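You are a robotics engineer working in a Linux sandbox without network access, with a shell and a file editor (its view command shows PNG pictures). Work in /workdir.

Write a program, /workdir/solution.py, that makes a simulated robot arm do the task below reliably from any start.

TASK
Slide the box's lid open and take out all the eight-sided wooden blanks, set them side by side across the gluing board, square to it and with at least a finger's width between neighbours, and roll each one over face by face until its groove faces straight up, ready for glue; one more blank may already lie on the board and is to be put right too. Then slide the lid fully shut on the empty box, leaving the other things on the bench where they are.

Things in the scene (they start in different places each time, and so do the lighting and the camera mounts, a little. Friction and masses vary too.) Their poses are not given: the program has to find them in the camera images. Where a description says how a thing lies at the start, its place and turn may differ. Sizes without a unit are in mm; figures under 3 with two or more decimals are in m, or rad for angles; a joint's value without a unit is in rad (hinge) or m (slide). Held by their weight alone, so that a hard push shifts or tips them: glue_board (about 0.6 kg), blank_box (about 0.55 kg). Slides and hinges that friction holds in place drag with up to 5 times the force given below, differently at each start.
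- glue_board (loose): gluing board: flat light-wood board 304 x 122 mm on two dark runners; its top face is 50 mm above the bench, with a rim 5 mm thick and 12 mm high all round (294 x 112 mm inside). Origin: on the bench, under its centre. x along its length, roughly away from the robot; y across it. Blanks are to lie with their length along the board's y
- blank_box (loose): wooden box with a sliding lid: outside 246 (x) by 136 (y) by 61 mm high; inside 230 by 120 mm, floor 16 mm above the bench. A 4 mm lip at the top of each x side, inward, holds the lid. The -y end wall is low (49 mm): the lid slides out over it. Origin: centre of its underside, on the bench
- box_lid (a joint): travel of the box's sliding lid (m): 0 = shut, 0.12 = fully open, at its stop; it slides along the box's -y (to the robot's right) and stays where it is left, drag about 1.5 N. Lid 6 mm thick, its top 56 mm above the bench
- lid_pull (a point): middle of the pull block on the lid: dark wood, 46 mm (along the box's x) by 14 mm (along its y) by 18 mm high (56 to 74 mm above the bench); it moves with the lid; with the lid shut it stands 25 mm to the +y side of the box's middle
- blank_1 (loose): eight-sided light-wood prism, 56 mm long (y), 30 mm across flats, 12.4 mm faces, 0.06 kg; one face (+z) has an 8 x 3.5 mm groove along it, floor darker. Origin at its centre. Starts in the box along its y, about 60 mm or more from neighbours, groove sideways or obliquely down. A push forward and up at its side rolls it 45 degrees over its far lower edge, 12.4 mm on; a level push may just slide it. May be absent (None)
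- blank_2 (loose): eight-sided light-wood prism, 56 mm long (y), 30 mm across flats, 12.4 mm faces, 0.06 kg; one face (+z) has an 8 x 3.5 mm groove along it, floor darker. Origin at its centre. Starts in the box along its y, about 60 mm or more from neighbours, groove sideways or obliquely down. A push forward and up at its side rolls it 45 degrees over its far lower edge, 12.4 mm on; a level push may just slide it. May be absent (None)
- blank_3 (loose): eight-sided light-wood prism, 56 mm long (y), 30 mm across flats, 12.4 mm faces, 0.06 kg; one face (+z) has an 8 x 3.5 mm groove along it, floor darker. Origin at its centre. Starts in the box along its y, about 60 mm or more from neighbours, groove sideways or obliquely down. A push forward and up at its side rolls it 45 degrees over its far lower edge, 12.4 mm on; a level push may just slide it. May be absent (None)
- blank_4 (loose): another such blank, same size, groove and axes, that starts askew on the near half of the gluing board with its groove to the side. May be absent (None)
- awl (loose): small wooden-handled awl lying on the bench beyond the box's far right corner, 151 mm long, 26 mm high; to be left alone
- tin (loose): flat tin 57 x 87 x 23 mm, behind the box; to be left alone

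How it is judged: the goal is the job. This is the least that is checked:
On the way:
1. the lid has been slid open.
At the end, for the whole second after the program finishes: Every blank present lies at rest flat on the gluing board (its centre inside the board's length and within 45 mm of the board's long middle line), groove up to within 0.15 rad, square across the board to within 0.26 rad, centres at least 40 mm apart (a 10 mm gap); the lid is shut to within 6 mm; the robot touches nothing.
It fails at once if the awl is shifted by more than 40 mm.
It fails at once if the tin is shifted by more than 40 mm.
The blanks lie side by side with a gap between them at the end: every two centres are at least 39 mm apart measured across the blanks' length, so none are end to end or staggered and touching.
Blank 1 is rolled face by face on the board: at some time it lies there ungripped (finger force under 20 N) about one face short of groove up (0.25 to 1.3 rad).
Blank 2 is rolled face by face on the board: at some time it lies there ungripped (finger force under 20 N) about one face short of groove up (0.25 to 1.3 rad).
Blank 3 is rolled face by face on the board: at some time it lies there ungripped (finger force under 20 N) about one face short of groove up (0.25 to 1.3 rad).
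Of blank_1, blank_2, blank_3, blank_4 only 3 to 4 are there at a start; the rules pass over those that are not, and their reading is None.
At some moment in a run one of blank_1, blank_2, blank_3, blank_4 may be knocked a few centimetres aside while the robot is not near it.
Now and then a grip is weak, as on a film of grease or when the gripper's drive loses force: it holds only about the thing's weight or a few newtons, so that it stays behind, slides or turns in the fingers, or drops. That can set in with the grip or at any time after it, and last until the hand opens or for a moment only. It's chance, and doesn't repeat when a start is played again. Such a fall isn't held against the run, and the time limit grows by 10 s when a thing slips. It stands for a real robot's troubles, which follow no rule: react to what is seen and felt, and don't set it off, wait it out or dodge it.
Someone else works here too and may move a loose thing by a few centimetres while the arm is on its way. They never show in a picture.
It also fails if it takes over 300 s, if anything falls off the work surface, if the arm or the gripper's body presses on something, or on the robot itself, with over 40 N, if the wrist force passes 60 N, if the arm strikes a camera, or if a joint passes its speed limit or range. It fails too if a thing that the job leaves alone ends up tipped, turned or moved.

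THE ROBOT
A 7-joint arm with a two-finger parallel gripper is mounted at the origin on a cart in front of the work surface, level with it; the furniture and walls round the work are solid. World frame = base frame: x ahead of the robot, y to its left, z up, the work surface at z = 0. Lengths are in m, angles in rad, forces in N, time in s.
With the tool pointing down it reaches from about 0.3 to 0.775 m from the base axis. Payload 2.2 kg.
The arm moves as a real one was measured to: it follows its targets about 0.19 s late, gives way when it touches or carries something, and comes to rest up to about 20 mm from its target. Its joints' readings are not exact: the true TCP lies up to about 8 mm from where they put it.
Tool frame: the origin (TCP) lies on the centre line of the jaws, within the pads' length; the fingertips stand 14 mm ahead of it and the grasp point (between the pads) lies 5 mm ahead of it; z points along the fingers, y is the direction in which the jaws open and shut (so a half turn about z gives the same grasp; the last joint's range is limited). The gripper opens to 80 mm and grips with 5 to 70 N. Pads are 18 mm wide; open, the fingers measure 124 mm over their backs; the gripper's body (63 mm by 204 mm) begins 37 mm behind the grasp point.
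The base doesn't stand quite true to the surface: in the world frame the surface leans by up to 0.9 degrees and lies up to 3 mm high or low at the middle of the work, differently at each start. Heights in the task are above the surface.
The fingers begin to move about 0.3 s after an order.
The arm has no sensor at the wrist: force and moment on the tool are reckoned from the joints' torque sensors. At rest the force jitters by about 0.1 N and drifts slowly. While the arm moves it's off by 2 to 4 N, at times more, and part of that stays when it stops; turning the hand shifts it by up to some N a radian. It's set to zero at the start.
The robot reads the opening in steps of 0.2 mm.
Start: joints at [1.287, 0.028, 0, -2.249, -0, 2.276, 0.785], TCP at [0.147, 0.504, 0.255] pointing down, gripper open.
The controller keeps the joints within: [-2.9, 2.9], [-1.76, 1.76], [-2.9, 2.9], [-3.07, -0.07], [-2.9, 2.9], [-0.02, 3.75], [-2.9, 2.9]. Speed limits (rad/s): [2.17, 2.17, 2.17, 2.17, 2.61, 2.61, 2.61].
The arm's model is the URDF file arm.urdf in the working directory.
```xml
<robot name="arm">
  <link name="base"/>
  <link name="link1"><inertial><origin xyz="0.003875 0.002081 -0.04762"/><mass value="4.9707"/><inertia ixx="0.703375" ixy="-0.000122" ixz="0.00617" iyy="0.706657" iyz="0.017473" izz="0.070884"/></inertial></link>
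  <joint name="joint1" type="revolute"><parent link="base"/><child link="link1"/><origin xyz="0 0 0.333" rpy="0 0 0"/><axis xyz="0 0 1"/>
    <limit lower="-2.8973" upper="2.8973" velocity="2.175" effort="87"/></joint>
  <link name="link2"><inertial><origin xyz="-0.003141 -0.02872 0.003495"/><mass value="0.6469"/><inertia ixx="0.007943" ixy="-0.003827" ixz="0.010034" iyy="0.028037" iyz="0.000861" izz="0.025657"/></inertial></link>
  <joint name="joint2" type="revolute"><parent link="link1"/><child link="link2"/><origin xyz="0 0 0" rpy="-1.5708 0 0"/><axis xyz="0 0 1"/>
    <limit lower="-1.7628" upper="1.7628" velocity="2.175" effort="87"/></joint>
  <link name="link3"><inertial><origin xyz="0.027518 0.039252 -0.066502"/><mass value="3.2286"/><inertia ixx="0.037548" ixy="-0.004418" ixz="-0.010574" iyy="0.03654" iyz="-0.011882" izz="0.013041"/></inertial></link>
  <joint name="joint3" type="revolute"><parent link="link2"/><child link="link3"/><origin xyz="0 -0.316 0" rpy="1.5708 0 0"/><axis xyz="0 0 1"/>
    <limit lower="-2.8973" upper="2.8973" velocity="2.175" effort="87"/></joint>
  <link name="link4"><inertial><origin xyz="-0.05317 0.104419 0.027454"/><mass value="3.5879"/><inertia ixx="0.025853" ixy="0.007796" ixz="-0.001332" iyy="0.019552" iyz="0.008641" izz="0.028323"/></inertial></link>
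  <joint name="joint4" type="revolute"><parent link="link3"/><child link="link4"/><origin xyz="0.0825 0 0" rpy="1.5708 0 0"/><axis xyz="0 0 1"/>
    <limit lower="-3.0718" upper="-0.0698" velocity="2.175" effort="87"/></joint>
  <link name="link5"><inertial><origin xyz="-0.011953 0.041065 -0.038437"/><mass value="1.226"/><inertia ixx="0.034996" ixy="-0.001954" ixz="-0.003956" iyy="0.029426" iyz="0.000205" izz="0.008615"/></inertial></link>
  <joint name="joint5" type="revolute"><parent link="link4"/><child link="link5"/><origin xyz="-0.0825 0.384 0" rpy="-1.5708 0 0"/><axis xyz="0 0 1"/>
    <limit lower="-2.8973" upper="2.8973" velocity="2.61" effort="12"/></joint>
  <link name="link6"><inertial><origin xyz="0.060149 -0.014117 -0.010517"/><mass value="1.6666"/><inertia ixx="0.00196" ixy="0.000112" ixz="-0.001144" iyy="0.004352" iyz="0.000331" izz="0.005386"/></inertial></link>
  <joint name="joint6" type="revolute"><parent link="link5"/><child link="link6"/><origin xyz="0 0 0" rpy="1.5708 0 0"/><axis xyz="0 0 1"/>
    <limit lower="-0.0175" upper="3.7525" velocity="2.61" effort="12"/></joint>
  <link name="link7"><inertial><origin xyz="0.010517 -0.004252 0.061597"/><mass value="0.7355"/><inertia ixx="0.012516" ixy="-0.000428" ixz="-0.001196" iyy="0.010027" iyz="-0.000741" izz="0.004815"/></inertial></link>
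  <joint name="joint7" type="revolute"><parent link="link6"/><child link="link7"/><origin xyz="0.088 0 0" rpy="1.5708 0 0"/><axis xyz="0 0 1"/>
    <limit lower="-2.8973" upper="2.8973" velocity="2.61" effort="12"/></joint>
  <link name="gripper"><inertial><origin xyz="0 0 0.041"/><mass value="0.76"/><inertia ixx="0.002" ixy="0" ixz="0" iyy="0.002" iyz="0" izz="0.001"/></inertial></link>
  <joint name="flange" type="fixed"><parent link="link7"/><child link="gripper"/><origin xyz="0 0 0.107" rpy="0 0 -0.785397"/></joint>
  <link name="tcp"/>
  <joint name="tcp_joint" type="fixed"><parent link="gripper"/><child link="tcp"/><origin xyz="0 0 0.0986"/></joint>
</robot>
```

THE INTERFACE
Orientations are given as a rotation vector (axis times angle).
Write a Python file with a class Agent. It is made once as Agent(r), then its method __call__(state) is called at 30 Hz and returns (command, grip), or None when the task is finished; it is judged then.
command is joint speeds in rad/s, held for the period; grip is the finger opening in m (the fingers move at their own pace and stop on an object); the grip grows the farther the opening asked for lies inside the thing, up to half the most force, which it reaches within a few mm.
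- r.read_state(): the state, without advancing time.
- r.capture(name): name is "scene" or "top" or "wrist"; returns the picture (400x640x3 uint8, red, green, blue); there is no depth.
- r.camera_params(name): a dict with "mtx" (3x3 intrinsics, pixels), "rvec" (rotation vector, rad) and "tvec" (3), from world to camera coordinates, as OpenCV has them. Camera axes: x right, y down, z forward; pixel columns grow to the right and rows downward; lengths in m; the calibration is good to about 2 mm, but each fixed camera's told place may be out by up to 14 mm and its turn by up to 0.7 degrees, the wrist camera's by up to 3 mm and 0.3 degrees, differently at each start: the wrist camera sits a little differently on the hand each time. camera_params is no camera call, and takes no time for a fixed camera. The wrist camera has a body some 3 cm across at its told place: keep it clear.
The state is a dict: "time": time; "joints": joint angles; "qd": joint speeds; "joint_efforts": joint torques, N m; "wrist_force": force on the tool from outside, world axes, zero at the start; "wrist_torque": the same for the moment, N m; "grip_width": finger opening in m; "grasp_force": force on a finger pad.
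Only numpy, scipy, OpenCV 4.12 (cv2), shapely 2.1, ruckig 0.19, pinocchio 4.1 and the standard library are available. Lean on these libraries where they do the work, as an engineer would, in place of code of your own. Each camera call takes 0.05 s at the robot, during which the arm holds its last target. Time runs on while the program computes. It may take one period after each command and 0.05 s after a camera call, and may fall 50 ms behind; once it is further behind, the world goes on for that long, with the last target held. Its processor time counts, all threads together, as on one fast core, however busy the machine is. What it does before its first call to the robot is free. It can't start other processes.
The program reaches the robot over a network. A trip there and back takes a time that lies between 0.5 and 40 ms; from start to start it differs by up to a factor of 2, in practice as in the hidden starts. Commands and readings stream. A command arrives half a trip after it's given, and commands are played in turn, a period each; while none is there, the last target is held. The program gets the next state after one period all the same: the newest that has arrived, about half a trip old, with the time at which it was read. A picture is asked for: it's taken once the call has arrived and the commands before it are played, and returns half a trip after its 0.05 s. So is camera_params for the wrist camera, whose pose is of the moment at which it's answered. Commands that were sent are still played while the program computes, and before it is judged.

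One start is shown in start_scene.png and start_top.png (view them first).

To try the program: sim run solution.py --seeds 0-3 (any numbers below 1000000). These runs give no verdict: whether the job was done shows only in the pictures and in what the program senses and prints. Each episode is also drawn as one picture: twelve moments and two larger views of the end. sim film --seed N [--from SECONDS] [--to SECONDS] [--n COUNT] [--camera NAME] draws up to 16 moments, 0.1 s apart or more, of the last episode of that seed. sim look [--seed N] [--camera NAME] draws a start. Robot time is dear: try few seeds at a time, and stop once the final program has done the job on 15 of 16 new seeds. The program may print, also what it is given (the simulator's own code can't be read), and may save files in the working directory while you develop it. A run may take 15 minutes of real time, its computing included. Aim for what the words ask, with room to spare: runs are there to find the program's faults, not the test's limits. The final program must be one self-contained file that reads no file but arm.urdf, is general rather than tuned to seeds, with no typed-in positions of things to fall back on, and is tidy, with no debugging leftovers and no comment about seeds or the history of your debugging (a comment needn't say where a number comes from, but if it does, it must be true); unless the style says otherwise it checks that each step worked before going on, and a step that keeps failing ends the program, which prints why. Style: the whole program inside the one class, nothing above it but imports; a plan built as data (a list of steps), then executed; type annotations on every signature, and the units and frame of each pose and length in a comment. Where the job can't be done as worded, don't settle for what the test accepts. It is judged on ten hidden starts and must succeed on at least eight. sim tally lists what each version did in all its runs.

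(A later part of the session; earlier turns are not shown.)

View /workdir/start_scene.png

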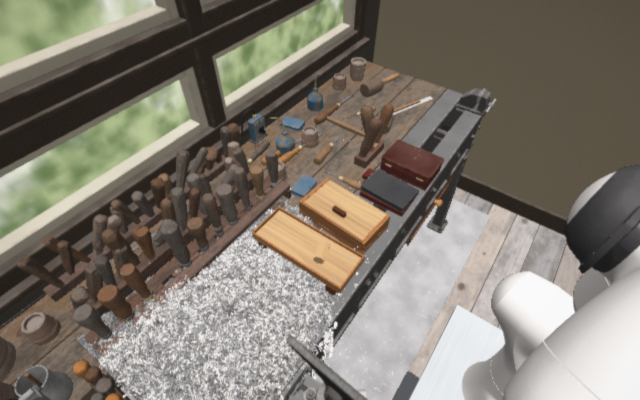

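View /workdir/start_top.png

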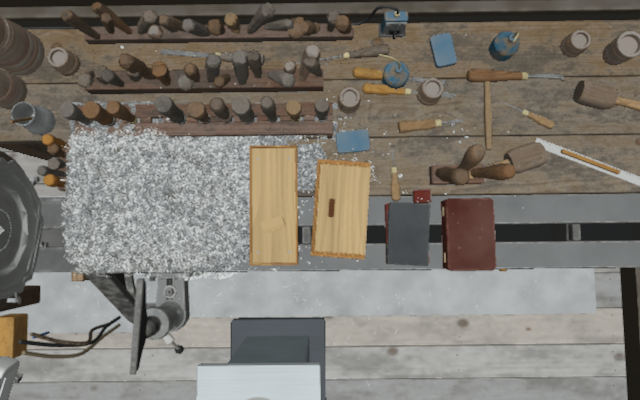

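```bash
cd /workdir; cat > solution.py <<'E'
"""Open the box, lay its blanks across the gluing board, roll them groove up, shut the box."""
from collections import deque
from collections.abc import Generator, Sequence
from dataclasses import dataclass
from itertools import product
from typing import Any

import cv2
import numpy as np
import pinocchio as pin
import ruckig
import shapely
from scipy.optimize import least_squares, linear_sum_assignment
from scipy.spatial.transform import Rotation


class Agent:
    """Lengths are in m, angles in rad, forces in N, times in s; a pose is a 4x4 matrix.

    Frames (z is up in all of them):
      world  the robot's base
      box    on the bench under the box's centre, x along its length
      board  on the board's top face at its centre, x along its length
      blank  on the supporting surface under a blank's centre, y along its length
      hand   midway between the fingertips, x towards the wrist camera, y along the jaws' travel
    Everything that takes time is a generator that yields once per control period.
    """

    PERIOD = 1 / 30
    SIDE = np.pi / 2        # rad, hand's yaw in a box, board or blank frame with the jaws along its x

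    # Blank, m, blank frame.
    RADIUS, HALF_LENGTH, FACE = 0.015, 0.028, 0.01243
    # Box, m, box frame; the lid's and the pull's y are those with the lid shut.
    BOX_HALF, BOX_TOP, BOX_FLOOR, BOX_MOUTH = (0.123, 0.068), 0.061, 0.016, (0.111, 0.060)
    LID_TOP, LID_EDGE, LID_TRAVEL, PULL_Y, PULL_TOP = 0.056, 0.060, 0.120, 0.025, 0.074
    # Board, m, board frame; BOARD_HEIGHT is that of its top face above the bench.
    BOARD_HALF, BOARD_INSIDE, RIM, BOARD_HEIGHT = (0.152, 0.061), (0.147, 0.056), 0.012, 0.050
    ROW = (-0.108, 0.095)   # m, board x: range of blank centres that leaves room for fingers and hand
    PITCH = 0.055           # m, between neighbouring centres: a 25 mm gap
    # Hand, m, hand frame.
    FINGER_TIP, FINGER_BASE, PAD_HALF, STRADDLE = 0.0145, 0.022, 0.009, 0.040
    PRESS = 26.0            # N, down on the lid, so that the bench holds the box against the lid's drag

    # The arm's servo as fitted to logged motion: joint and Cartesian springs and dampers
    # (N m/rad, N/m, and the same per unit speed), Coulomb friction (N m), rotor inertia (kg m^2).
    JOINT_K = np.array([40, 30, 50, 25, 35, 25, 10.0])
    JOINT_D = np.array([4.9, 6.4, 5.8, 5.5, 2.9, 2.4, 1.05])
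    FLANGE_K = np.array([380, 380, 380, 15.5, 15.5, 15.5])
    FLANGE_D = np.array([38, 38, 38, 2.2, 2.2, 2.2])
    FRICTION = np.array([0.73, 1.1, 0.64, 0.9, 0.73, 0.75, 0.45])
    ROTOR = np.array([0.18, 0.38, 0.23, 0.21, 0.08, 0.1, 0.08])

    @dataclass
    class View:
        """A picture, its channels, and the camera that took it."""
        rgb: np.ndarray
        channels: dict[str, np.ndarray]
        mtx: np.ndarray         # intrinsics, pixels
        pose: np.ndarray        # camera in world, m

    @dataclass
    class Shape:
        """Short pieces of a thing's edges, in m in its own frame."""
        mid: np.ndarray         # (n, 3) middles
        half: np.ndarray        # (n, 3) half spans; in a one-channel picture the brighter side is on their left
        faces: np.ndarray       # (n, 2, 3) normals; a piece shows if either one faces the camera
        channel: str
        contrast: float         # least step in the channel that counts as an edge

    @dataclass
    class Blank:
        """A blank as last seen."""
        pose: np.ndarray        # blank in world, m
        groove: int | None      # faces from straight up to the groove, positive towards the blank's +x

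    class Setback(Exception):
        """An attempt went wrong in a way that a fresh look and another attempt may mend."""

    def __init__(self, r: Any) -> None:
        self.robot = r
        self.model = pin.buildModelFromUrdf("arm.urdf")
        tcp = self.model.frames[self.model.getFrameId("tcp")]
        tips = pin.SE3(np.diag([1.0, -1.0, -1.0]), np.array([0, 0, 0.014]))     # hand in tool frame, m
        self.hand_id = self.model.addFrame(
            pin.Frame("hand", tcp.parentJoint, tcp.placement * tips, pin.FrameType.OP_FRAME))
        self.flange_id = self.model.getFrameId("gripper")
        self.data = self.model.createData()
        self.shapes = self._build_shapes()

        self.otg = ruckig.Ruckig(6, self.PERIOD)
        self.path = ruckig.InputParameter(6)    # hand in world: x, y, z in m, then roll, pitch, yaw in rad
        self.path.synchronization = ruckig.Synchronization.Phase
        self.sample = ruckig.OutputParameter(6)
        self.state: dict[str, Any] = {}
        self.wanted: deque[np.ndarray] = deque(maxlen=4)    # rad, latest joint references, newest last
        self.sent = np.zeros(7)                 # rad, joint target that the commands so far add up to
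        self.trim = np.zeros(7)                 # N m, integral term
        self.press = 0.0                        # N, along world -z
        self.opening = 0.08                     # m, asked of the fingers

        self.camera_fix = np.zeros(3)           # m, hand frame: true minus told place of the wrist camera
        self.box, self.board = np.eye(4), np.eye(4)     # in world, m
        self.lid = 0.0                          # m, travel along box -y
        self.on_board: list[Agent.Blank] = []
        self.rolled: list[float] = []           # m, board x of the blanks that have been rolled
        self.count = 0                          # blanks known to exist

        # Each step: its name, one round of it, the round's arguments, the most rounds allowed.
        # A round returns None once it sees the step's goal met, otherwise what was still amiss.
        self.plan = [
            ("find the box and the board", self._find_things, (), 3),
            ("calibrate the wrist camera", self._calibrate, (), 3),
            ("slide the lid open", self._slide_lid, (self.LID_TRAVEL, 0.008), 5),
            ("lay out and roll the blanks", self._lay_out, (), 16),
            ("slide the lid shut", self._slide_lid, (0.0, 0.002), 5),
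            ("check the row of blanks", self._tidy_board, (), 8),
        ]
        self.program = self._execute()

    def __call__(self, state: dict[str, Any]) -> tuple[np.ndarray, float] | None:
        self.state = state
        if not self.wanted:
            self.sent = np.array(state["joints"])
            self.wanted.extend([self.sent.copy()] * 4)
            self._hold_here()
        try:
            next(self.program)
        except StopIteration:
            return None
        return self._servo(), self.opening

    def _execute(self) -> Generator:
        """Run the plan, repeating each step until it is seen to have worked."""
        for name, attempt, arguments, rounds in self.plan:
            for _ in range(rounds):
                try:
                    amiss = yield from attempt(*arguments)
                except self.Setback as setback:
                    amiss = str(setback)
                    self._say(f"{name}: {amiss}")
                if amiss is None:
                    break
            else:
                self._say(f"giving up, could not {name}: {amiss}")
                yield from self._rise(0.2)
                return
            self._say(f"done: {name}")

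    def _say(self, text: str) -> None:
        print(f"[{self.state['time']:5.1f} s] {text}")

    # ------------------------------------------------------------------ steps

    def _find_things(self) -> Generator:
        """Place box and board roughly, as the two wood-coloured rectangles in the top picture."""
        yield
        view = self._capture("top")
        wood = cv2.inRange(cv2.cvtColor(view.rgb, cv2.COLOR_RGB2HSV), (10, 60, 60), (26, 255, 255))
        light = cv2.GaussianBlur(view.rgb[:, :, 0], (3, 3), 0)
        found: dict[str, tuple[float, np.ndarray]] = {}
        for level in range(80, 220, 15):
            mask = cv2.morphologyEx(wood & cv2.inRange(light, level, 255), cv2.MORPH_OPEN, np.ones((7, 7)))
            for outline in cv2.findContours(mask, cv2.RETR_EXTERNAL, cv2.CHAIN_APPROX_SIMPLE)[0]:
                rays = np.c_[outline[:, 0], np.ones(len(outline))] @ np.linalg.inv(view.mtx).T @ view.pose[:3, :3].T
                flat = view.pose[:2, 3] + rays[:, :2] * (self.BOX_TOP - view.pose[2, 3]) / rays[:, 2:]  # m, world
                centre, sides, degrees = cv2.minAreaRect(flat.astype(np.float32))
                yaw = self._wrap(np.radians(degrees) + (np.pi / 2 if sides[0] < sides[1] else 0))
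                unfilled = sides[0] * sides[1] - cv2.contourArea(flat.astype(np.float32))
                for name, half, z in (("box", self.BOX_HALF, 0.0), ("board", self.BOARD_HALF, self.BOARD_HEIGHT)):
                    misfit = abs(max(sides) - 2 * half[0]) + abs(min(sides) - 2 * half[1]) / 2 + unfilled / 0.3
                    if misfit < found.get(name, (0.045,))[0]:
                        found[name] = misfit, self._pose(*centre, z, yaw)
        if len(found) < 2:
            return "the top camera does not show both"
        self.box, self.board = found["box"][1], found["board"][1]
        return None

    def _calibrate(self) -> Generator:
        """Correct the wrist camera's told place from where it sees the fingertips against the lid."""
        yield from self._survey_box()
        self.opening = 0.08
        yield from self._move(self.box @ self._pose(0, 0.035 - self.lid, self.PULL_TOP + 0.03, self.SIDE))
        view = yield from self._look()
        hand = self._hand()
        seen, support = self._fit(view, self.shapes["fingers"], hand, (0.004, 0.004, 0.004, 0, 0, 0), 24, 400)
        shift = self._within(hand, seen)[:3, 3]     # m, hand frame
        if support < 0.7 or np.linalg.norm(shift) > 0.007:
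            return "the fingertips were not made out"
        self.camera_fix -= shift
        return None

    def _slide_lid(self, goal: float, tolerance: float) -> Generator:
        """Drag the lid to a travel of goal (m, box -y), pressing on it beside the edge that stays over the box."""
        yield from self._survey_box()
        if abs(self.lid - goal) <= tolerance:
            return None
        amiss = f"the lid is {abs(self.lid - goal) * 1000:.0f} mm from where it should be"
        spot = self.LID_EDGE - self.PAD_HALF - 0.005        # m, box y of the fingertips with the lid shut
        self.opening = 0.06
        yield from self._move(self.box @ self._pose(0, spot - self.lid, self.PULL_TOP + 0.02, self.SIDE))
        view = yield from self._look()
        self._check_unmoved(view)
        yield from self._move(self.box @ self._pose(0, spot - self.lid, self.LID_TOP + 0.001, self.SIDE), 0.06, 10)
        trim = self.trim.copy()
        yield from self._load(self.PRESS)
        height = self._within(self.box, self._hand())[2, 3]     # m, box z
        if abs(height - self.LID_TOP) < 0.004:
            end = goal - 0.002 if goal else -0.002              # m of travel: short of the stop, or just past shut
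            yield from self._move(self.box @ self._pose(0, spot - end, height, self.SIDE), 0.05)
            yield from self._wait(0.7)
        self._hold_here()
        self.trim = trim
        yield from self._load(0.0)
        return amiss

    def _lay_out(self) -> Generator:
        """One round: put right a blank on the board if any needs it, otherwise fetch the next one."""
        amiss = yield from self._tidy_board()
        if amiss:
            return amiss
        view = yield from self._survey_box()
        floor = self.box @ self._pose(0, 0, self.BOX_FLOOR)
        in_box = self._find_blanks(view, floor, (0.103, 0.048))
        self.count = max(self.count, len(in_box) + len(self.on_board))
        if in_box:
            mouth = shapely.box(-self.BOX_MOUTH[0], self.LID_EDGE - self.lid, *self.BOX_MOUTH)      # m, box frame
            yield from self._fetch(in_box, in_box, floor, mouth, self.BOX_TOP - self.BOX_FLOOR)
            return "blanks were left in the box"
        if len(self.on_board) < max(self.count, 3):
            return "a blank is missing"
        return None

    def _tidy_board(self) -> Generator:
        """One round: look the board over and put right one blank that is not as it should be."""
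        yield from self._survey_board()
        places = [self._planar(self.board, blank.pose) for blank in self.on_board]
        xs = np.array([place[0] for place in places])
        done, kept = linear_sum_assignment(np.abs(xs[:, None] - np.array(self.rolled)[None]))
        self.rolled = list(xs[done])
        wrong = []
        for index, (blank, (x, y, yaw)) in enumerate(zip(self.on_board, places)):
            crowded = np.any(np.abs(np.delete(xs, index) - x) < self.PITCH - 0.007)
            if index not in done or blank.groove != 0 or abs(yaw) > 0.1 or abs(y) > 0.015 or crowded:
                wrong.append(blank)
        if not wrong:
            return None
        inside = shapely.box(-self.BOARD_INSIDE[0], -self.BOARD_INSIDE[1], *self.BOARD_INSIDE)      # m, board frame
        yield from self._fetch(wrong, self.on_board, self.board, inside, self.RIM)
        return "a blank on the board was not right"

    # ------------------------------------------------------------------ handling blanks

    def _fetch(self, choice: list[Blank], company: list[Blank], floor: np.ndarray,
               inside: shapely.Polygon, wall: float) -> Generator:
        """Take the easiest blank of choice to a free place on the board and roll it groove up there.

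        floor is the pose (world, m) of the surface that it and its company lie on; walls of
        height wall (m) surround inside (m, in that surface's frame).
        """
        grips = [(*self._plan_grip(blank, company, floor, inside, wall), blank) for blank in choice]
        _, grip, opening, blank = grips[int(np.argmax([entry[0] for entry in grips]))]   # grip: hand in blank, m
        self.opening = opening
        above = self._pose(0, 0, max(wall, 2 * self.RADIUS) + 0.012 - grip[2, 3])
        yield from self._move(blank.pose @ above @ grip)
        view = yield from self._look()
        seen = self._find_again(view, blank.pose, 0.005)
        yield from self._move(seen.pose @ above @ grip)
        yield from self._move(seen.pose @ grip, 0.07, 8)
        view = yield from self._look()
        groove = self._read_groove(view, self._find_again(view, seen.pose, 0.005).pose)

        others = [other for other in self.on_board if other is not blank]
        fresh = True
        if len(others) < len(self.on_board):
            x = self._planar(self.board, blank.pose)[0]
            fresh = x not in self.rolled
            self.rolled = [done for done in self.rolled if done != x]
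        yield from self._close_on(0.030 if opening < 0.056 else 0.056)
        held = self._within(seen.pose, self._hand())        # hand in blank, m
        held = self._pose(0, held[1, 3] if opening < 0.056 else 0, held[2, 3], self._planar(np.eye(4), grip, False)[2])
        turns = 2 if groove is None else -groove
        yield from self._set_down(held, others, turns if turns or not fresh else -1, opening)
        if opening < 0.056:
            yield from self._roll(self._hand() @ np.linalg.inv(held), others, fresh)

    def _plan_grip(self, blank: Blank, company: list[Blank], floor: np.ndarray,
                   inside: shapely.Polygon, wall: float) -> tuple[float, np.ndarray, float]:
        """Return the best grip's merit (m of clearance), hand pose (blank frame, m) and opening (m)."""
        near = shapely.union_all([self._footprint(floor, other.pose, self.RADIUS, self.HALF_LENGTH)
                                  for other in company if other is not blank])
        walls = inside.buffer(0.05).difference(inside)
        options = [(self.SIDE, opening, along, abs(along) / 8 + (0.042 - opening) / 1.5)
                   for opening in (0.042, 0.036) for along in (0, 0.008, -0.008, 0.016, -0.016)]
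        options += [(0.0, 0.068, 0, 0.006), (0.0, 0.062, 0, 0.008)]
        best = (-np.inf, np.eye(4), 0.0)
        for yaw, opening, along, penalty in options:
            if yaw == 0 and self._planar(np.eye(4), blank.pose)[2] < -0.5:
                yaw = np.pi
            hand = blank.pose @ self._pose(0, along, 0, yaw)
            room = self._clearance(floor, hand, opening, self.FINGER_TIP, near)
            height = 0.008      # m, fingertips above the surface
            if wall > self.RIM:
                room = min(room, self._clearance(floor, hand, opening, self.FINGER_BASE, walls))
            elif self._clearance(floor, hand, opening + 0.004, self.FINGER_TIP, walls) < 0.003:
                height, penalty = wall + 0.002, penalty + 0.001
            if min(room, 0.004) - penalty > best[0]:
                best = (min(room, 0.004) - penalty, self._pose(0, along, height, yaw), opening)
        return best

    def _clearance(self, floor: np.ndarray, hand: np.ndarray, opening: float, thickness: float,
                   obstacles: shapely.Geometry) -> float:
        """Gap (m, negative for an overlap) between the fingers and obstacles given in the frame floor."""
        if obstacles.is_empty:
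            return np.inf
        fingers = shapely.union_all([
            self._footprint(floor, hand @ self._pose(0, side * (opening + thickness) / 2, 0), self.PAD_HALF, thickness / 2)
            for side in (-1, 1)])
        return fingers.distance(obstacles) - fingers.intersection(obstacles).area / (2 * self.PAD_HALF)

    def _close_on(self, width: float) -> Generator:
        """Close the fingers on something width (m) wide."""
        self.opening = width - 0.008
        yield from self._fingers_done()
        if abs(self.state["grip_width"] - width) > 0.004:
            self.opening = width + 0.010
            yield from self._fingers_done()
            raise self.Setback("the fingers did not close on the blank")

    def _set_down(self, held: np.ndarray, others: list[Blank], turns: int, opening: float) -> Generator:
        """Carry the gripped blank (held: hand in blank, m) to where it has room for turns rolls to +x, and let go."""
        clear = 2 * self.RADIUS + 0.010     # m, board z of the carried blank's underside
        yield from self._rise(self.board[2, 3] + clear + held[2, 3])
        self._check_held()
        x = self._free_place(others, turns)
        yield from self._move(self.board @ self._pose(x, 0, clear) @ held)
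        self._check_held()
        yield from self._move(self.board @ self._pose(x, 0, 0) @ held, 0.07, 8)
        self._check_held()
        yield from self._settle()
        self.opening = max(opening - 0.002, self.STRADDLE)
        yield from self._fingers_done()

    def _check_held(self) -> None:
        if self.state["grip_width"] < self.opening + 0.004:
            raise self.Setback("the blank slipped out of the fingers")

    def _has_room(self, x: float, turns: int, others: list[Blank], slack: float = 0.0) -> bool:
        """Whether a blank can roll turns faces to +x from x (m, board frame), to within slack (m)."""
        low, high = sorted((x, x + turns * self.FACE))
        if low < self.ROW[0] - slack or high > self.ROW[1] + slack:
            return False
        for other in others:
            left, _, right, _ = self._footprint(self.board, other.pose, self.RADIUS, self.HALF_LENGTH).bounds
            reach = self.PITCH - self.RADIUS - slack
            if low < right + reach and high > left - reach:
                return False
        return True

    def _free_place(self, others: list[Blank], turns: int) -> float:
        """Board x (m) to start from so that the rolls end as near as can be to the row's end they lead to."""
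        xs = np.arange(self.ROW[0], self.ROW[1], 0.001)
        for slack, count in product((0.0, 0.003), range(abs(turns), -1, -1)):
            for x in xs[::-1] if turns > 0 else xs:
                if self._has_room(x, count * np.sign(turns), others, slack):
                    return x
        raise self.Setback("there is no room on the board")

    def _roll(self, pose: np.ndarray, others: list[Blank], fresh: bool) -> Generator:
        """Roll the blank at pose (world, m), which lies between the open fingers, until its groove is up.

        One pad pushes its side forward and up; the camera reads the groove after every face.
        """
        low = 0.003     # m, blank z of the fingertips: below the lower edge of the side face
        gap = self.STRADDLE / 2 - self.RADIUS
        for _ in range(9):
            view = yield from self._look()
            blank = self._find_again(view, pose, 0.015)
            x, _, yaw = self._planar(self.board, blank.pose)
            if blank.groove is None:
                raise self.Setback("the groove could not be made out")
            if blank.groove == 0 and not fresh:
                self.rolled.append(x)
                return
            way = -np.sign(blank.groove) or -1
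            if abs(yaw) > 0.2 or not self._has_room(x, way, others, 0.005):
                raise self.Setback("the blank must be set down afresh before it can roll on")
            fresh = False
            start = blank.pose @ self._pose(0, 0, 0, -yaw)
            yield from self._move(start @ self._pose(way * (gap - 0.002), 0, low, self.SIDE), 0.05, 8)
            yield from self._move(start @ self._pose(way * (gap + 0.009), 0, low + 0.013, self.SIDE), 0.025, 8)
            yield from self._wait(0.15)
            pose = blank.pose @ self._pose(way * self.FACE, 0, 0)
            yield from self._move(pose @ self._pose(0, 0, 0, -yaw) @ self._pose(0, 0, low + 0.003, self.SIDE), 0.05, 8)
        raise self.Setback("the blank does not roll")

    # ------------------------------------------------------------------ surveys

    def _overlook(self, frame: np.ndarray, y: float, z: float) -> Generator:
        """Return a picture taken with the hand at (0, y, z) (m) in frame (world, m)."""
        yield from self._rise(self.board[2, 3] + 0.045, 0.01)
        yield from self._move(frame @ self._pose(0, y, z, self.SIDE))
        return (yield from self._look())

    def _survey_box(self) -> Generator:
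        """Measure the box's pose and the lid's travel; return the picture."""
        view = yield from self._overlook(self.box, 0.0, 0.235)
        self.box = self._locate(view, "box", self.box)
        middle = self.box @ self._pose(0, -self.LID_TRAVEL / 2, 0)
        guess = self._scan(view, self.shapes["lid"], middle, (0.001, 0.066), [0.0], 0.001)[0]
        lid, support = self._fit(view, self.shapes["lid"], guess, (0.002, 0.004, 0, 0, 0, 0), 4)
        if support < 0.5:
            raise self.Setback("the lid was not made out")
        self.lid = -self._planar(self.box, lid)[1]
        return view

    def _survey_board(self) -> Generator:
        """Measure the poses of the board and of the blanks on it."""
        view = yield from self._overlook(self.board, 0.03, 0.19)
        self.board = self._locate(view, "board", self.board)
        self.on_board = self._find_blanks(view, self.board, (0.135, 0.044))

    def _locate(self, view: View, name: str, last: np.ndarray) -> np.ndarray:
        """Pose (world, m) of the box or the board, which is within a few cm of its last pose."""
        guess = self._scan(view, self.shapes[name], last, (0.07, 0.07), np.arange(-0.3, 0.301, 0.015), 0.0015)[0]
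        pose, support = self._fit(view, self.shapes[name], guess, (0.005, 0.005, 0.005, 0.01, 0.01, 0.03), 6)
        if support < 0.6:
            raise self.Setback(f"the {name} was not made out")
        return pose

    def _check_unmoved(self, view: View) -> None:
        """Make sure that the lid is still where it was surveyed."""
        lid = self.box @ self._pose(0, -self.lid, 0)
        seen, support = self._fit(view, self.shapes["lid"], lid, (0.003, 0.003, 0, 0, 0, 0.01), 10)
        if support < 0.5 or abs(self._planar(lid, seen)[1]) > 0.004:
            raise self.Setback("the box has been moved")

    def _find_blanks(self, view: View, floor: np.ndarray, extent: tuple[float, float]) -> list[Blank]:
        """The blanks lying on the surface floor (world, m) with centres within extent (m, its x and y)."""
        fits = [self._fit_blank(view, guess)
                for guess in self._scan(view, self.shapes["blank"], floor, extent, np.arange(-22, 23) * np.pi / 45, 0.001, 12)]
        blanks: list[Agent.Blank] = []
        taken = shapely.Polygon()
        for index in np.argsort([-support for _, support in fits]):
            pose, support = fits[index]
            outline = self._footprint(floor, pose, self.RADIUS - 0.003, self.HALF_LENGTH - 0.003)
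            if support > 0.55 and not outline.intersects(taken):
                taken = taken.union(outline)
                blanks.append(self.Blank(pose, self._read_groove(view, pose)))
        return blanks

    def _find_again(self, view: View, last: np.ndarray, reach: float) -> Blank:
        """The blank that should be within reach (m) of the pose last (world, m)."""
        fits = [self._fit_blank(view, guess)
                for guess in self._scan(view, self.shapes["blank"], last, (reach, 0.008), np.arange(-4, 5) * 0.05, 0.001, 3)]
        pose, support = fits[int(np.argmax([support for _, support in fits]))]
        if support < 0.55:
            raise self.Setback("the blank is not where it was")
        return self.Blank(pose, self._read_groove(view, pose))

    def _fit_blank(self, view: View, guess: np.ndarray) -> tuple[np.ndarray, float]:
        """Refine a blank's pose (world, m); return it with the share of its edges that were found."""
        reach = 0.002 * view.mtx[0, 0] / np.linalg.norm(view.pose[:3, 3] - guess[:3, 3])     # pixels
        return self._fit(view, self.shapes["blank"], guess, (0.003, 0.003, 0.001, 0, 0, 0.08), reach)

    def _read_groove(self, view: View, pose: np.ndarray) -> int | None:
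        """Which face is grooved, from the notch in the end face or the dark stripe along a side."""
        eye = self._within(pose, view.pose)[:3, 3] - (0, 0, self.RADIUS)    # m, from the blank's centre
        end = np.sign(eye[1]) * self.HALF_LENGTH
        marks = []
        for face in range(-3, 5):
            axes = Rotation.from_euler("y", face * np.pi / 4).as_matrix()   # its z is the face's normal

            def colour(across: Sequence[float], along: Sequence[float], out: Sequence[float]) -> np.ndarray:
                """Median colour over a grid (m, from the blank's centre along the face's axes)."""
                points = np.array(list(product(across, along, out))) @ axes.T + (0, 0, self.RADIUS)
                return np.median(self._sample(view.channels["colour"], self._project(view, pose, points)[None])[0], 0)

            mark = 0.0
            if abs(eye[1]) - self.HALF_LENGTH > 0.15 * eye[2]:
                notch = colour(np.linspace(-0.0025, 0.0025, 5), [end], (0.0126, 0.0133, 0.014))
                mark = np.linalg.norm(notch - colour(np.linspace(-0.003, 0.003, 5), [end], (0.005, 0.007, 0.009)))
            if axes[:, 2] @ eye > 0.5 * np.linalg.norm(eye[::2]):
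                along = end * np.linspace(-0.1, 0.8, 8)
                margins = np.minimum(*(colour([side * 0.0051], along, [self.RADIUS]) for side in (-1, 1)))
                mark = max(mark, np.sum(margins - colour((-0.002, 0, 0.002), along, [self.RADIUS])) / 3 ** 0.5)
            marks.append(mark)
        second, first = np.sort(marks)[-2:]
        return int(np.argmax(marks)) - 3 if first > max(0.1, 1.8 * second) else None

    # ------------------------------------------------------------------ vision

    def _build_shapes(self) -> dict[str, Shape]:
        """Edge models, in m in each thing's own frame (the lid's is the box's with the lid shut)."""
        up = (0, 0, 1)

        def shape(edges: list[tuple], step: float, channel: str, contrast: float) -> Agent.Shape:
            """Cut edges (start, end, normal, normal) into pieces about step (m) long."""
            rows = []
            for start, end, *faces in np.array(edges, float):
                cuts = np.linspace(start, end, max(round(np.linalg.norm(end - start) / step), 1) + 1)
                rows += [((a + b) / 2, (b - a) / 2, faces) for a, b in zip(cuts, cuts[1:])]
            return self.Shape(*map(np.array, zip(*rows)), channel, contrast)

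        def ring(half: tuple[float, float], z: float, bright_inside: bool, always: bool, y: float = 0.0) -> list[tuple]:
            """A rectangle's +y, -x, -y and +x sides; unless always, they show only from its inside."""
            corners = np.array([(1, 1, 0), (-1, 1, 0), (-1, -1, 0), (1, -1, 0)]) * (*half, 0) + (0, y, z)
            sides = []
            for a, b in zip(corners, np.roll(corners, -1, 0)):
                normal = up if always else np.cross(up, b - a)
                sides.append((a, b, normal, normal) if bright_inside else (b, a, normal, normal))
            return sides

        board = (ring(self.BOARD_HALF, self.RIM, True, True) + ring(self.BOARD_INSIDE, self.RIM, False, False)
                 + ring(self.BOARD_INSIDE, 0, True, False))
        box = ring(self.BOX_HALF, self.BOX_TOP, True, True)
        del box[2]
        x, y = self.BOX_MOUTH[0] - 0.01, self.LID_EDGE
        pull = ring((0.022, 0.006), self.PULL_TOP - 0.001, False, True, self.PULL_Y)
        foot = ring((0.020, 0.007), self.LID_TOP, False, True, self.PULL_Y)
        lid = pull[1:] + foot[:1]

        angles = (np.arange(8) - 0.5) * np.pi / 4
        corners = np.c_[np.sin(angles), np.zeros(8), np.cos(angles)] * self.RADIUS / np.cos(np.pi / 8) + (0, 0, self.RADIUS)
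        normals = np.c_[np.sin(angles + np.pi / 8), np.zeros(8), np.cos(angles + np.pi / 8)]
        tip = np.array([0, self.HALF_LENGTH, 0])
        blank = [(corners[k] - 0.9 * tip, corners[k] + 0.9 * tip, normals[k - 1], normals[k]) for k in range(8)]
        for k, end in product(range(8), (tip, -tip)):
            a, b = corners[k] + end, corners[(k + 1) % 8] + end
            blank.append((0.9 * a + 0.1 * b, 0.1 * a + 0.9 * b, normals[k], end))

        fingers = [((0.0085, 0.042, 0.001), (0.0085, 0.049, 0.001), up, up),
                   ((0.0085, -0.049, 0.001), (0.0085, -0.042, 0.001), up, up),
                   ((-0.007, 0.04, 0.001), (-0.002, 0.04, 0.001), up, up),
                   ((-0.002, -0.04, 0.001), (-0.007, -0.04, 0.001), up, up)]
        fingers = [(b, a, *faces) if index < 2 else (b, a, *faces) for index, (a, b, *faces) in enumerate(fingers)]
        return {"board": shape(board, 0.015, "warmth", 0.15), "box": shape(box, 0.008, "warmth", 0.15),
                "lid": shape(lid, 0.005, "light", 0.15), "blank": shape(blank, 0.010, "colour", 0.035),
                "fingers": shape(fingers, 0.0018, "light", 0.25)}

    def _capture(self, name: str) -> View:
        rgb = self.robot.capture(name)
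        told = self.robot.camera_params(name)
        pose = np.linalg.inv(pin.SE3(pin.exp3(np.ravel(told["rvec"])), np.ravel(told["tvec"])).homogeneous)
        if name == "wrist":
            pose[:3, 3] += self._hand()[:3, :3] @ self.camera_fix
        return self._view(rgb, np.array(told["mtx"]), pose)

    def _view(self, rgb: np.ndarray, mtx: np.ndarray, pose: np.ndarray) -> View:
        """Logarithmic channels make the edges' contrast independent of the exposure."""
        smooth = cv2.GaussianBlur(rgb.astype(np.float32), (0, 0), 0.7)
        channels = {"colour": np.log(smooth + 20), "light": np.log(smooth[:, :, 1] + 60),
                    "warmth": np.log(np.maximum(smooth[:, :, 0] - smooth[:, :, 2], 0) + 60)}
        return self.View(rgb, channels, mtx, pose)

    def _look(self) -> Generator:
        """Return a wrist picture taken at rest."""
        yield from self._settle()
        return self._capture("wrist")

    def _project(self, view: View, pose: np.ndarray, points: np.ndarray) -> np.ndarray:
        """Pixels of points (m) given in the frame pose (world, m)."""
        seen = self._within(view.pose, pose)
        rays = (points @ seen[:3, :3].T + seen[:3, 3]) @ view.mtx.T
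        return rays[..., :2] / rays[..., 2:]

    @staticmethod
    def _sample(channel: np.ndarray, pixels: np.ndarray) -> np.ndarray:
        values = cv2.remap(channel, pixels.astype(np.float32), None, cv2.INTER_LINEAR, borderMode=cv2.BORDER_REPLICATE)
        return values.reshape(*pixels.shape[:2], -1)

    def _scan(self, view: View, shape: Shape, frame: np.ndarray, extent: tuple[float, float],
              yaws: Sequence[float], cell: float, count: int = 1) -> list[np.ndarray]:
        """The count best poses (world, m) of shape, shifted in frame by up to extent (m) in steps of cell (m)."""
        eye = self._within(frame, view.pose)[:3, 3] if shape.channel != "colour" else np.array([0, 0, 10.0])
        shown = np.einsum("nki,ni->nk", shape.faces, eye - shape.mid).max(1) > 0
        mid, half = shape.mid[shown], shape.half[shown]
        kinds, kind = np.unique(np.c_[mid[:, 2], np.arctan2(half[:, 1], half[:, 0])].round(4) + 0.0, axis=0, return_inverse=True)
        nx, ny = (round(length / cell) for length in extent)
        pad = int(np.linalg.norm(mid[:, :2], axis=1).max() / cell) + 2
        slopes = {}
        for z in np.unique(kinds[:, 0]):
            corner = self._within(view.pose, frame @ self._pose(-(nx + pad) * cell, -(ny + pad) * cell, z))
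            warp = view.mtx @ np.c_[corner[:3, :2] * cell, corner[:3, 3]]
            flat = cv2.warpPerspective(view.channels[shape.channel], warp, (2 * (nx + pad) + 1, 2 * (ny + pad) + 1),
                                       flags=cv2.INTER_LINEAR | cv2.WARP_INVERSE_MAP, borderMode=cv2.BORDER_REPLICATE)
            flat = flat.mean(2) * 3 ** 0.5 if flat.ndim == 3 else flat
            slopes[z] = [cv2.Sobel(flat, -1, *order, scale=0.25) for order in ((1, 0), (0, 1))]
        scores = np.zeros((len(yaws), 2 * ny + 1, 2 * nx + 1), np.float32)
        for score, yaw in zip(scores, yaws):
            cells = np.rint(mid[:, :2] @ self._pose(0, 0, 0, yaw)[:2, :2].T / cell).astype(int) + pad
            for index, (z, heading) in enumerate(kinds):
                c, s = float(np.cos(heading + yaw)), float(np.sin(heading + yaw))
                across, along = c * slopes[z][1] - s * slopes[z][0], c * slopes[z][0] + s * slopes[z][1]
                edge = np.maximum((np.abs(across) if shape.channel == "colour" else across) - 2 * np.abs(along), 0)
                edge = cv2.blur(cv2.dilate(edge / (edge + 2 * shape.contrast), np.ones((3, 3))) + edge / (edge + 2 * shape.contrast), (1, 1))
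                for u, v in cells[kind.ravel() == index]:
                    score += edge[v:v + 2 * ny + 1, u:u + 2 * nx + 1]
        best, turn = scores.max(0), scores.argmax(0)
        poses = []
        for _ in range(count):
            v, u = np.unravel_index(best.argmax(), best.shape)
            poses.append(frame @ self._pose((u - nx) * cell, (v - ny) * cell, 0, yaws[turn[v, u]]))
            cv2.circle(best, (int(u), int(v)), max(min(nx // 3, 10), 2), 0, -1)
        return poses

    def _fit(self, view: View, shape: Shape, guess: np.ndarray, spread: Sequence[float], reach: float,
             last_row: int = 330) -> tuple[np.ndarray, float]:
        """Fit shape to the picture's edges within reach (pixels), ignoring rows below last_row (the fingers).

        spread is the doubt in guess (world, m) along and about its own axes (m, rad; 0 holds that axis).
        Returns the pose (world, m) and the share of the pieces in view that lie on an edge.
        """
        def moved(step: np.ndarray) -> np.ndarray:
            """The guess moved by step, in units of spread."""
            return guess @ pin.SE3(pin.exp3((step * spread)[3:]), (step * spread)[:3]).homogeneous

        def misses(step: np.ndarray) -> np.ndarray:
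            """Distances (pixels) from the pieces to their edges, then the step itself."""
            return np.r_[np.sum((self._project(view, moved(step), points) - targets) * normals, 1), step / 2]

        step = np.zeros(6)
        for width in (reach, reach / 2, 2.0):
            pose = moved(step)
            sight = self._within(pose, view.pose)[:3, 3] - shape.mid
            centre = self._project(view, pose, shape.mid)
            shown = ((np.einsum("nki,ni->nk", shape.faces, sight).max(1) > 0)
                     & np.all((centre > 4) & (centre < (635, last_row)), 1))
            if shown.sum() < 6:
                return pose, 0.0
            centre = centre[shown]
            tangent = self._project(view, pose, (shape.mid + shape.half)[shown]) - centre
            normal = tangent[:, ::-1] * (1, -1) / np.linalg.norm(tangent, axis=1, keepdims=True)
            offsets = np.arange(-np.ceil(width) - 2, np.ceil(width) + 2.1, 0.5)
            line = centre[:, None] + offsets[:, None] * normal[:, None]
            profile = np.mean([self._sample(view.channels[shape.channel], line + along * tangent[:, None])
                               for along in np.linspace(-0.8, 0.8, 7)], 0)
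            rise = profile[:, 4:] - profile[:, :-4]
            rise = np.linalg.norm(rise, axis=2) if shape.channel == "colour" else rise[:, :, 0]
            before, here, after, offsets = rise[:, :-2], rise[:, 1:-1], rise[:, 2:], offsets[3:-3]
            merit = np.where((here >= before) & (here > after) & (here > shape.contrast),
                             np.abs(here) ** 0.5 * np.exp(-(offsets / max(width, 2)) ** 2), 0)
            rows = np.flatnonzero(merit.max(1) > 0)
            peak = rows, merit.argmax(1)[rows]
            shift = offsets[peak[1]] + 0.25 * (after - before)[peak] / (2 * here - before - after)[peak]
            points, normals = shape.mid[shown][rows], normal[rows]
            targets = centre[rows] + shift[:, None] * normals
            step = least_squares(misses, step, loss="cauchy", f_scale=max(width / 4, 0.7), max_nfev=8).x
        return moved(step), np.sum(np.abs(misses(step)[:-6]) < 1.2) / shown.sum()

    # ------------------------------------------------------------------ motion

    def _hand(self) -> np.ndarray:
        """Measured pose of the hand (world, m)."""
        pin.forwardKinematics(self.model, self.data, np.asarray(self.state["joints"]))
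        return pin.updateFramePlacement(self.model, self.data, self.hand_id).homogeneous

    def _coordinates(self, hand: np.ndarray) -> list[float]:
        """x, y, z (m, world), roll, pitch, yaw (rad) of a hand pose; the yaw is kept to the last joint's range."""
        roll, pitch, yaw = pin.rpy.matrixToRpy(hand[:3, :3])
        return [*hand[:3, 3], roll, pitch, (yaw + np.pi / 2) % (2 * np.pi) - np.pi / 2]

    def _hold_here(self) -> None:
        """Make the place where the hand is its reference."""
        self.path.current_position = self._coordinates(self._hand())
        self.path.current_velocity = self.path.current_acceleration = [0.0] * 6
        self.wanted.extend([np.array(self.state["joints"])] * 4)

    def _move(self, hand: np.ndarray, speed: float = 0.35, guard: float = 30.0, blend: float = 0.0) -> Generator:
        """Move the hand to a pose (world, m) at speed (m/s), to within blend (m); stop on meeting guard (N)."""
        self.path.target_position = self._coordinates(hand)
        self.path.max_velocity = [speed] * 3 + [0.5, 0.5, 1.3]
        self.path.max_acceleration = [min(8 * speed, 0.8)] * 3 + [2.0, 2.0, 3.0]
        self.path.max_jerk = [5.0] * 3 + [15.0] * 3
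        calm = np.array(self.state["wrist_force"])
        result = ruckig.Result.Working
        while result == ruckig.Result.Working:
            result = self.otg.update(self.path, self.sample)
            self.sample.pass_to_input(self.path)
            yield
            if np.linalg.norm(self.state["wrist_force"] - calm) > guard:
                self._hold_here()
                raise self.Setback("the hand met something in its way")
            if np.linalg.norm(self.path.current_position[:3] - hand[:3, 3]) < blend:
                return

    def _rise(self, z: float, blend: float = 0.0) -> Generator:
        """Lift the fingertips straight up to z (m, world), to within blend (m), unless they are higher."""
        place = np.array(self.path.current_position)
        if place[2] < z - blend:
            hand = pin.SE3(pin.rpy.rpyToMatrix(place[3:]), np.r_[place[:2], z]).homogeneous
            yield from self._move(hand, 0.2, 50, blend)

    def _wait(self, seconds: float) -> Generator:
        for _ in range(round(seconds / self.PERIOD)):
            yield

    def _settle(self) -> Generator:
        """Wait, for at most a second, until the hand is at rest."""
        places = deque(maxlen=4)    # m, world
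        for _ in range(30):
            yield
            places.append(self._hand()[:3, 3])
            if len(places) == 4 and np.ptp(places, axis=0).max() < 0.0003:
                return

    def _fingers_done(self) -> Generator:
        """Wait until the fingers have answered the latest order and stopped."""
        yield from self._wait(0.4)
        widths = deque(maxlen=4)    # m
        for _ in range(45):
            yield
            widths.append(self.state["grip_width"])
            if len(widths) == 4 and np.ptp(widths) < 0.0003:
                return

    def _load(self, force: float) -> Generator:
        """Change the downward force (N) gradually."""
        for self.press in np.linspace(self.press, force, 18):
            yield
        yield from self._wait(0.2)

    def _servo(self) -> np.ndarray:
        """Joint speeds (rad/s) that keep the arm on the reference despite its lag, softness and friction."""
        place = np.array(self.path.current_position)
        if self.press > 0:
            place[2] = self._hand()[2, 3]       # the force sets the height
        turn, q = pin.rpy.rpyToMatrix(place[3:]), self.wanted[-1].copy()
        for _ in range(3):
            jacobian = pin.computeFrameJacobian(self.model, self.data, q, self.hand_id, pin.LOCAL_WORLD_ALIGNED)
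            hand = pin.updateFramePlacement(self.model, self.data, self.hand_id)
            miss = np.r_[place[:3] - hand.translation, pin.log3(turn @ hand.rotation.T)]
            posture = -0.01 * q * (np.arange(7) == 2)       # keeps the elbow upright
            q += posture + np.linalg.lstsq(jacobian, miss - jacobian @ posture, rcond=None)[0]
        q = np.clip(q, self.model.lowerPositionLimit + 0.1, self.model.upperPositionLimit - 0.1)
        speed = (q - self.wanted[-1]) / self.PERIOD
        acceleration = (q - 2 * self.wanted[-1] + self.wanted[-2]) / self.PERIOD ** 2
        error = (self.wanted[-2] + self.wanted[-3]) / 2 - self.state["joints"]      # the arm answers 2.5 periods late
        self.wanted.append(q)

        flange = pin.computeFrameJacobian(self.model, self.data, q, self.flange_id, pin.LOCAL_WORLD_ALIGNED)
        stiffness = np.diag(self.JOINT_K) + flange.T * self.FLANGE_K @ flange
        damping = np.diag(self.JOINT_D) + flange.T * self.FLANGE_D @ flange
        inertia = pin.crba(self.model, self.data, q) + np.diag(self.ROTOR)
        self.trim += 1.2 * self.PERIOD * stiffness @ np.clip(error, -0.01, 0.01)
        self.trim = np.clip(self.trim, -6 * self.FRICTION, 6 * self.FRICTION)
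        torque = (damping @ speed + inertia @ acceleration + self.trim - self.press * jacobian[2]
                  + 0.9 * self.FRICTION * np.clip(speed / 0.01 + error / 0.002, -1, 1))
        target = q + 0.7 * error + np.linalg.solve(stiffness, torque)
        command = np.clip((target - self.sent) / self.PERIOD, -1.8, 1.8)
        self.sent = self.sent + command * self.PERIOD
        return command

    # ------------------------------------------------------------------ geometry

    @staticmethod
    def _pose(x: float, y: float, z: float, yaw: float = 0.0) -> np.ndarray:
        """A shift (m) and a turn about z (rad)."""
        c, s = np.cos(yaw), np.sin(yaw)
        return np.array([[c, -s, 0, x], [s, c, 0, y], [0, 0, 1, z], [0, 0, 0, 1]])

    @staticmethod
    def _within(frame: np.ndarray, pose: np.ndarray) -> np.ndarray:
        """pose as seen from frame (both in world, m)."""
        return np.linalg.solve(frame, pose)

    @staticmethod
    def _wrap(yaw: float) -> float:
        """A yaw (rad) reduced to within a quarter turn, for things that look alike turned by half."""
        return (yaw + np.pi / 2) % np.pi - np.pi / 2

    def _planar(self, frame: np.ndarray, pose: np.ndarray, wrap: bool = True) -> tuple[float, float, float]:
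        """x, y (m) and yaw (rad) of pose in frame (both in world, m)."""
        local = self._within(frame, pose)
        yaw = np.arctan2(local[1, 0], local[0, 0])
        return local[0, 3], local[1, 3], self._wrap(yaw) if wrap else yaw

    def _footprint(self, frame: np.ndarray, pose: np.ndarray, half_x: float, half_y: float) -> shapely.Polygon:
        """A rectangle (half sides in m) centred on pose, as an outline (m) in frame (both in world, m)."""
        corners = np.array([(1, 1, 0, 1), (-1, 1, 0, 1), (-1, -1, 0, 1), (1, -1, 0, 1)]) * (half_x, half_y, 0, 1)
        return shapely.Polygon((corners @ self._within(frame, pose).T)[:, :2])
E
cat > dev/off.py <<'E'
import sys,pickle,time; sys.path.insert(0,'.')
import numpy as np,cv2,pinocchio as pin
np.set_printoptions(precision=4,suppress=True,linewidth=160)
from solution import Agent
A=Agent(None)
def V(s):
    cp=s[2]; A.state={'joints':s[3],'time':0}
    return A._view(s[1],cp['mtx'],np.linalg.inv(pin.SE3(pin.exp3(cp['rvec']),cp['tvec']).homogeneous))
def draw(v,items,sc=1.5):
    im=cv2.resize(v.rgb[:,:,::-1],None,fx=sc,fy=sc,interpolation=cv2.INTER_CUBIC)
    for n,T in items:
        s=A.shapes[n]; k=np.einsum('nki,ni->nk',s.faces,A._within(T,v.pose)[:3,3]-s.mid).max(1)>0
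        for a,b in zip(A._project(v,T,(s.mid-s.half*.5)[k]),A._project(v,T,(s.mid+s.half*.5)[k])):
            cv2.line(im,tuple((((a+.5)*sc-.5)*16).astype(int)),tuple((((b+.5)*sc-.5)*16).astype(int)),(255,0,0),1,cv2.LINE_AA,4)
    return im
def grid(ims,n=2,fn='dev/m.png'):
    ims=list(ims)
    while len(ims)%n: ims.append(ims[0]*0)
    cv2.imwrite(fn,np.vstack([np.hstack(ims[i:i+n]) for i in range(0,len(ims),n)]))
def co(T): return np.r_[T[:3,3],pin.rpy.matrixToRpy(T[:3,:3])]
E
cat > dev/t1.py <<'E'
from off import *
log,sh=pickle.load(open('dev/p1_16136.pk','rb'))
A._capture=lambda n:V(sh[0]); list(A._find_things()); print(co(A.box),co(A.board))
of=A._fit
def f(*a):
    r=of(*a); print('   fit',co(r[0]),'%.2f'%r[1]); return r
A._fit=f
ims=[]
for i in (1,2,3):
    v=V(sh[i]); t=time.time(); B=A._locate(v,'board',A.board); t1=time.time(); bl=A._find_blanks(v,B,(.135,.044)); print(t1-t,time.time()-t1,[b.groove for b in bl]); A.board=B
    ims.append(draw(v,[('board',B)]+[('blank',b.pose) for b in bl]))
def ov(*a):
    return v
    yield
A._overlook=ov
for i in (4,9):
    v=V(sh[i]); list(A._survey_box()); print('lid',A.lid); ims.append(draw(v,[('box',A.box),('lid',A.box@A._pose(0,-A.lid,0))]))
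v=V(sh[5]); h=A._hand(); T,s=A._fit(v,A.shapes['fingers'],h,(.004,.004,.004,0,0,0),24,400); print(A._within(h,T)[:3,3]); ims.append(draw(v,[('fingers',T)]))
grid(ims)
E
python dev/t1.py
```

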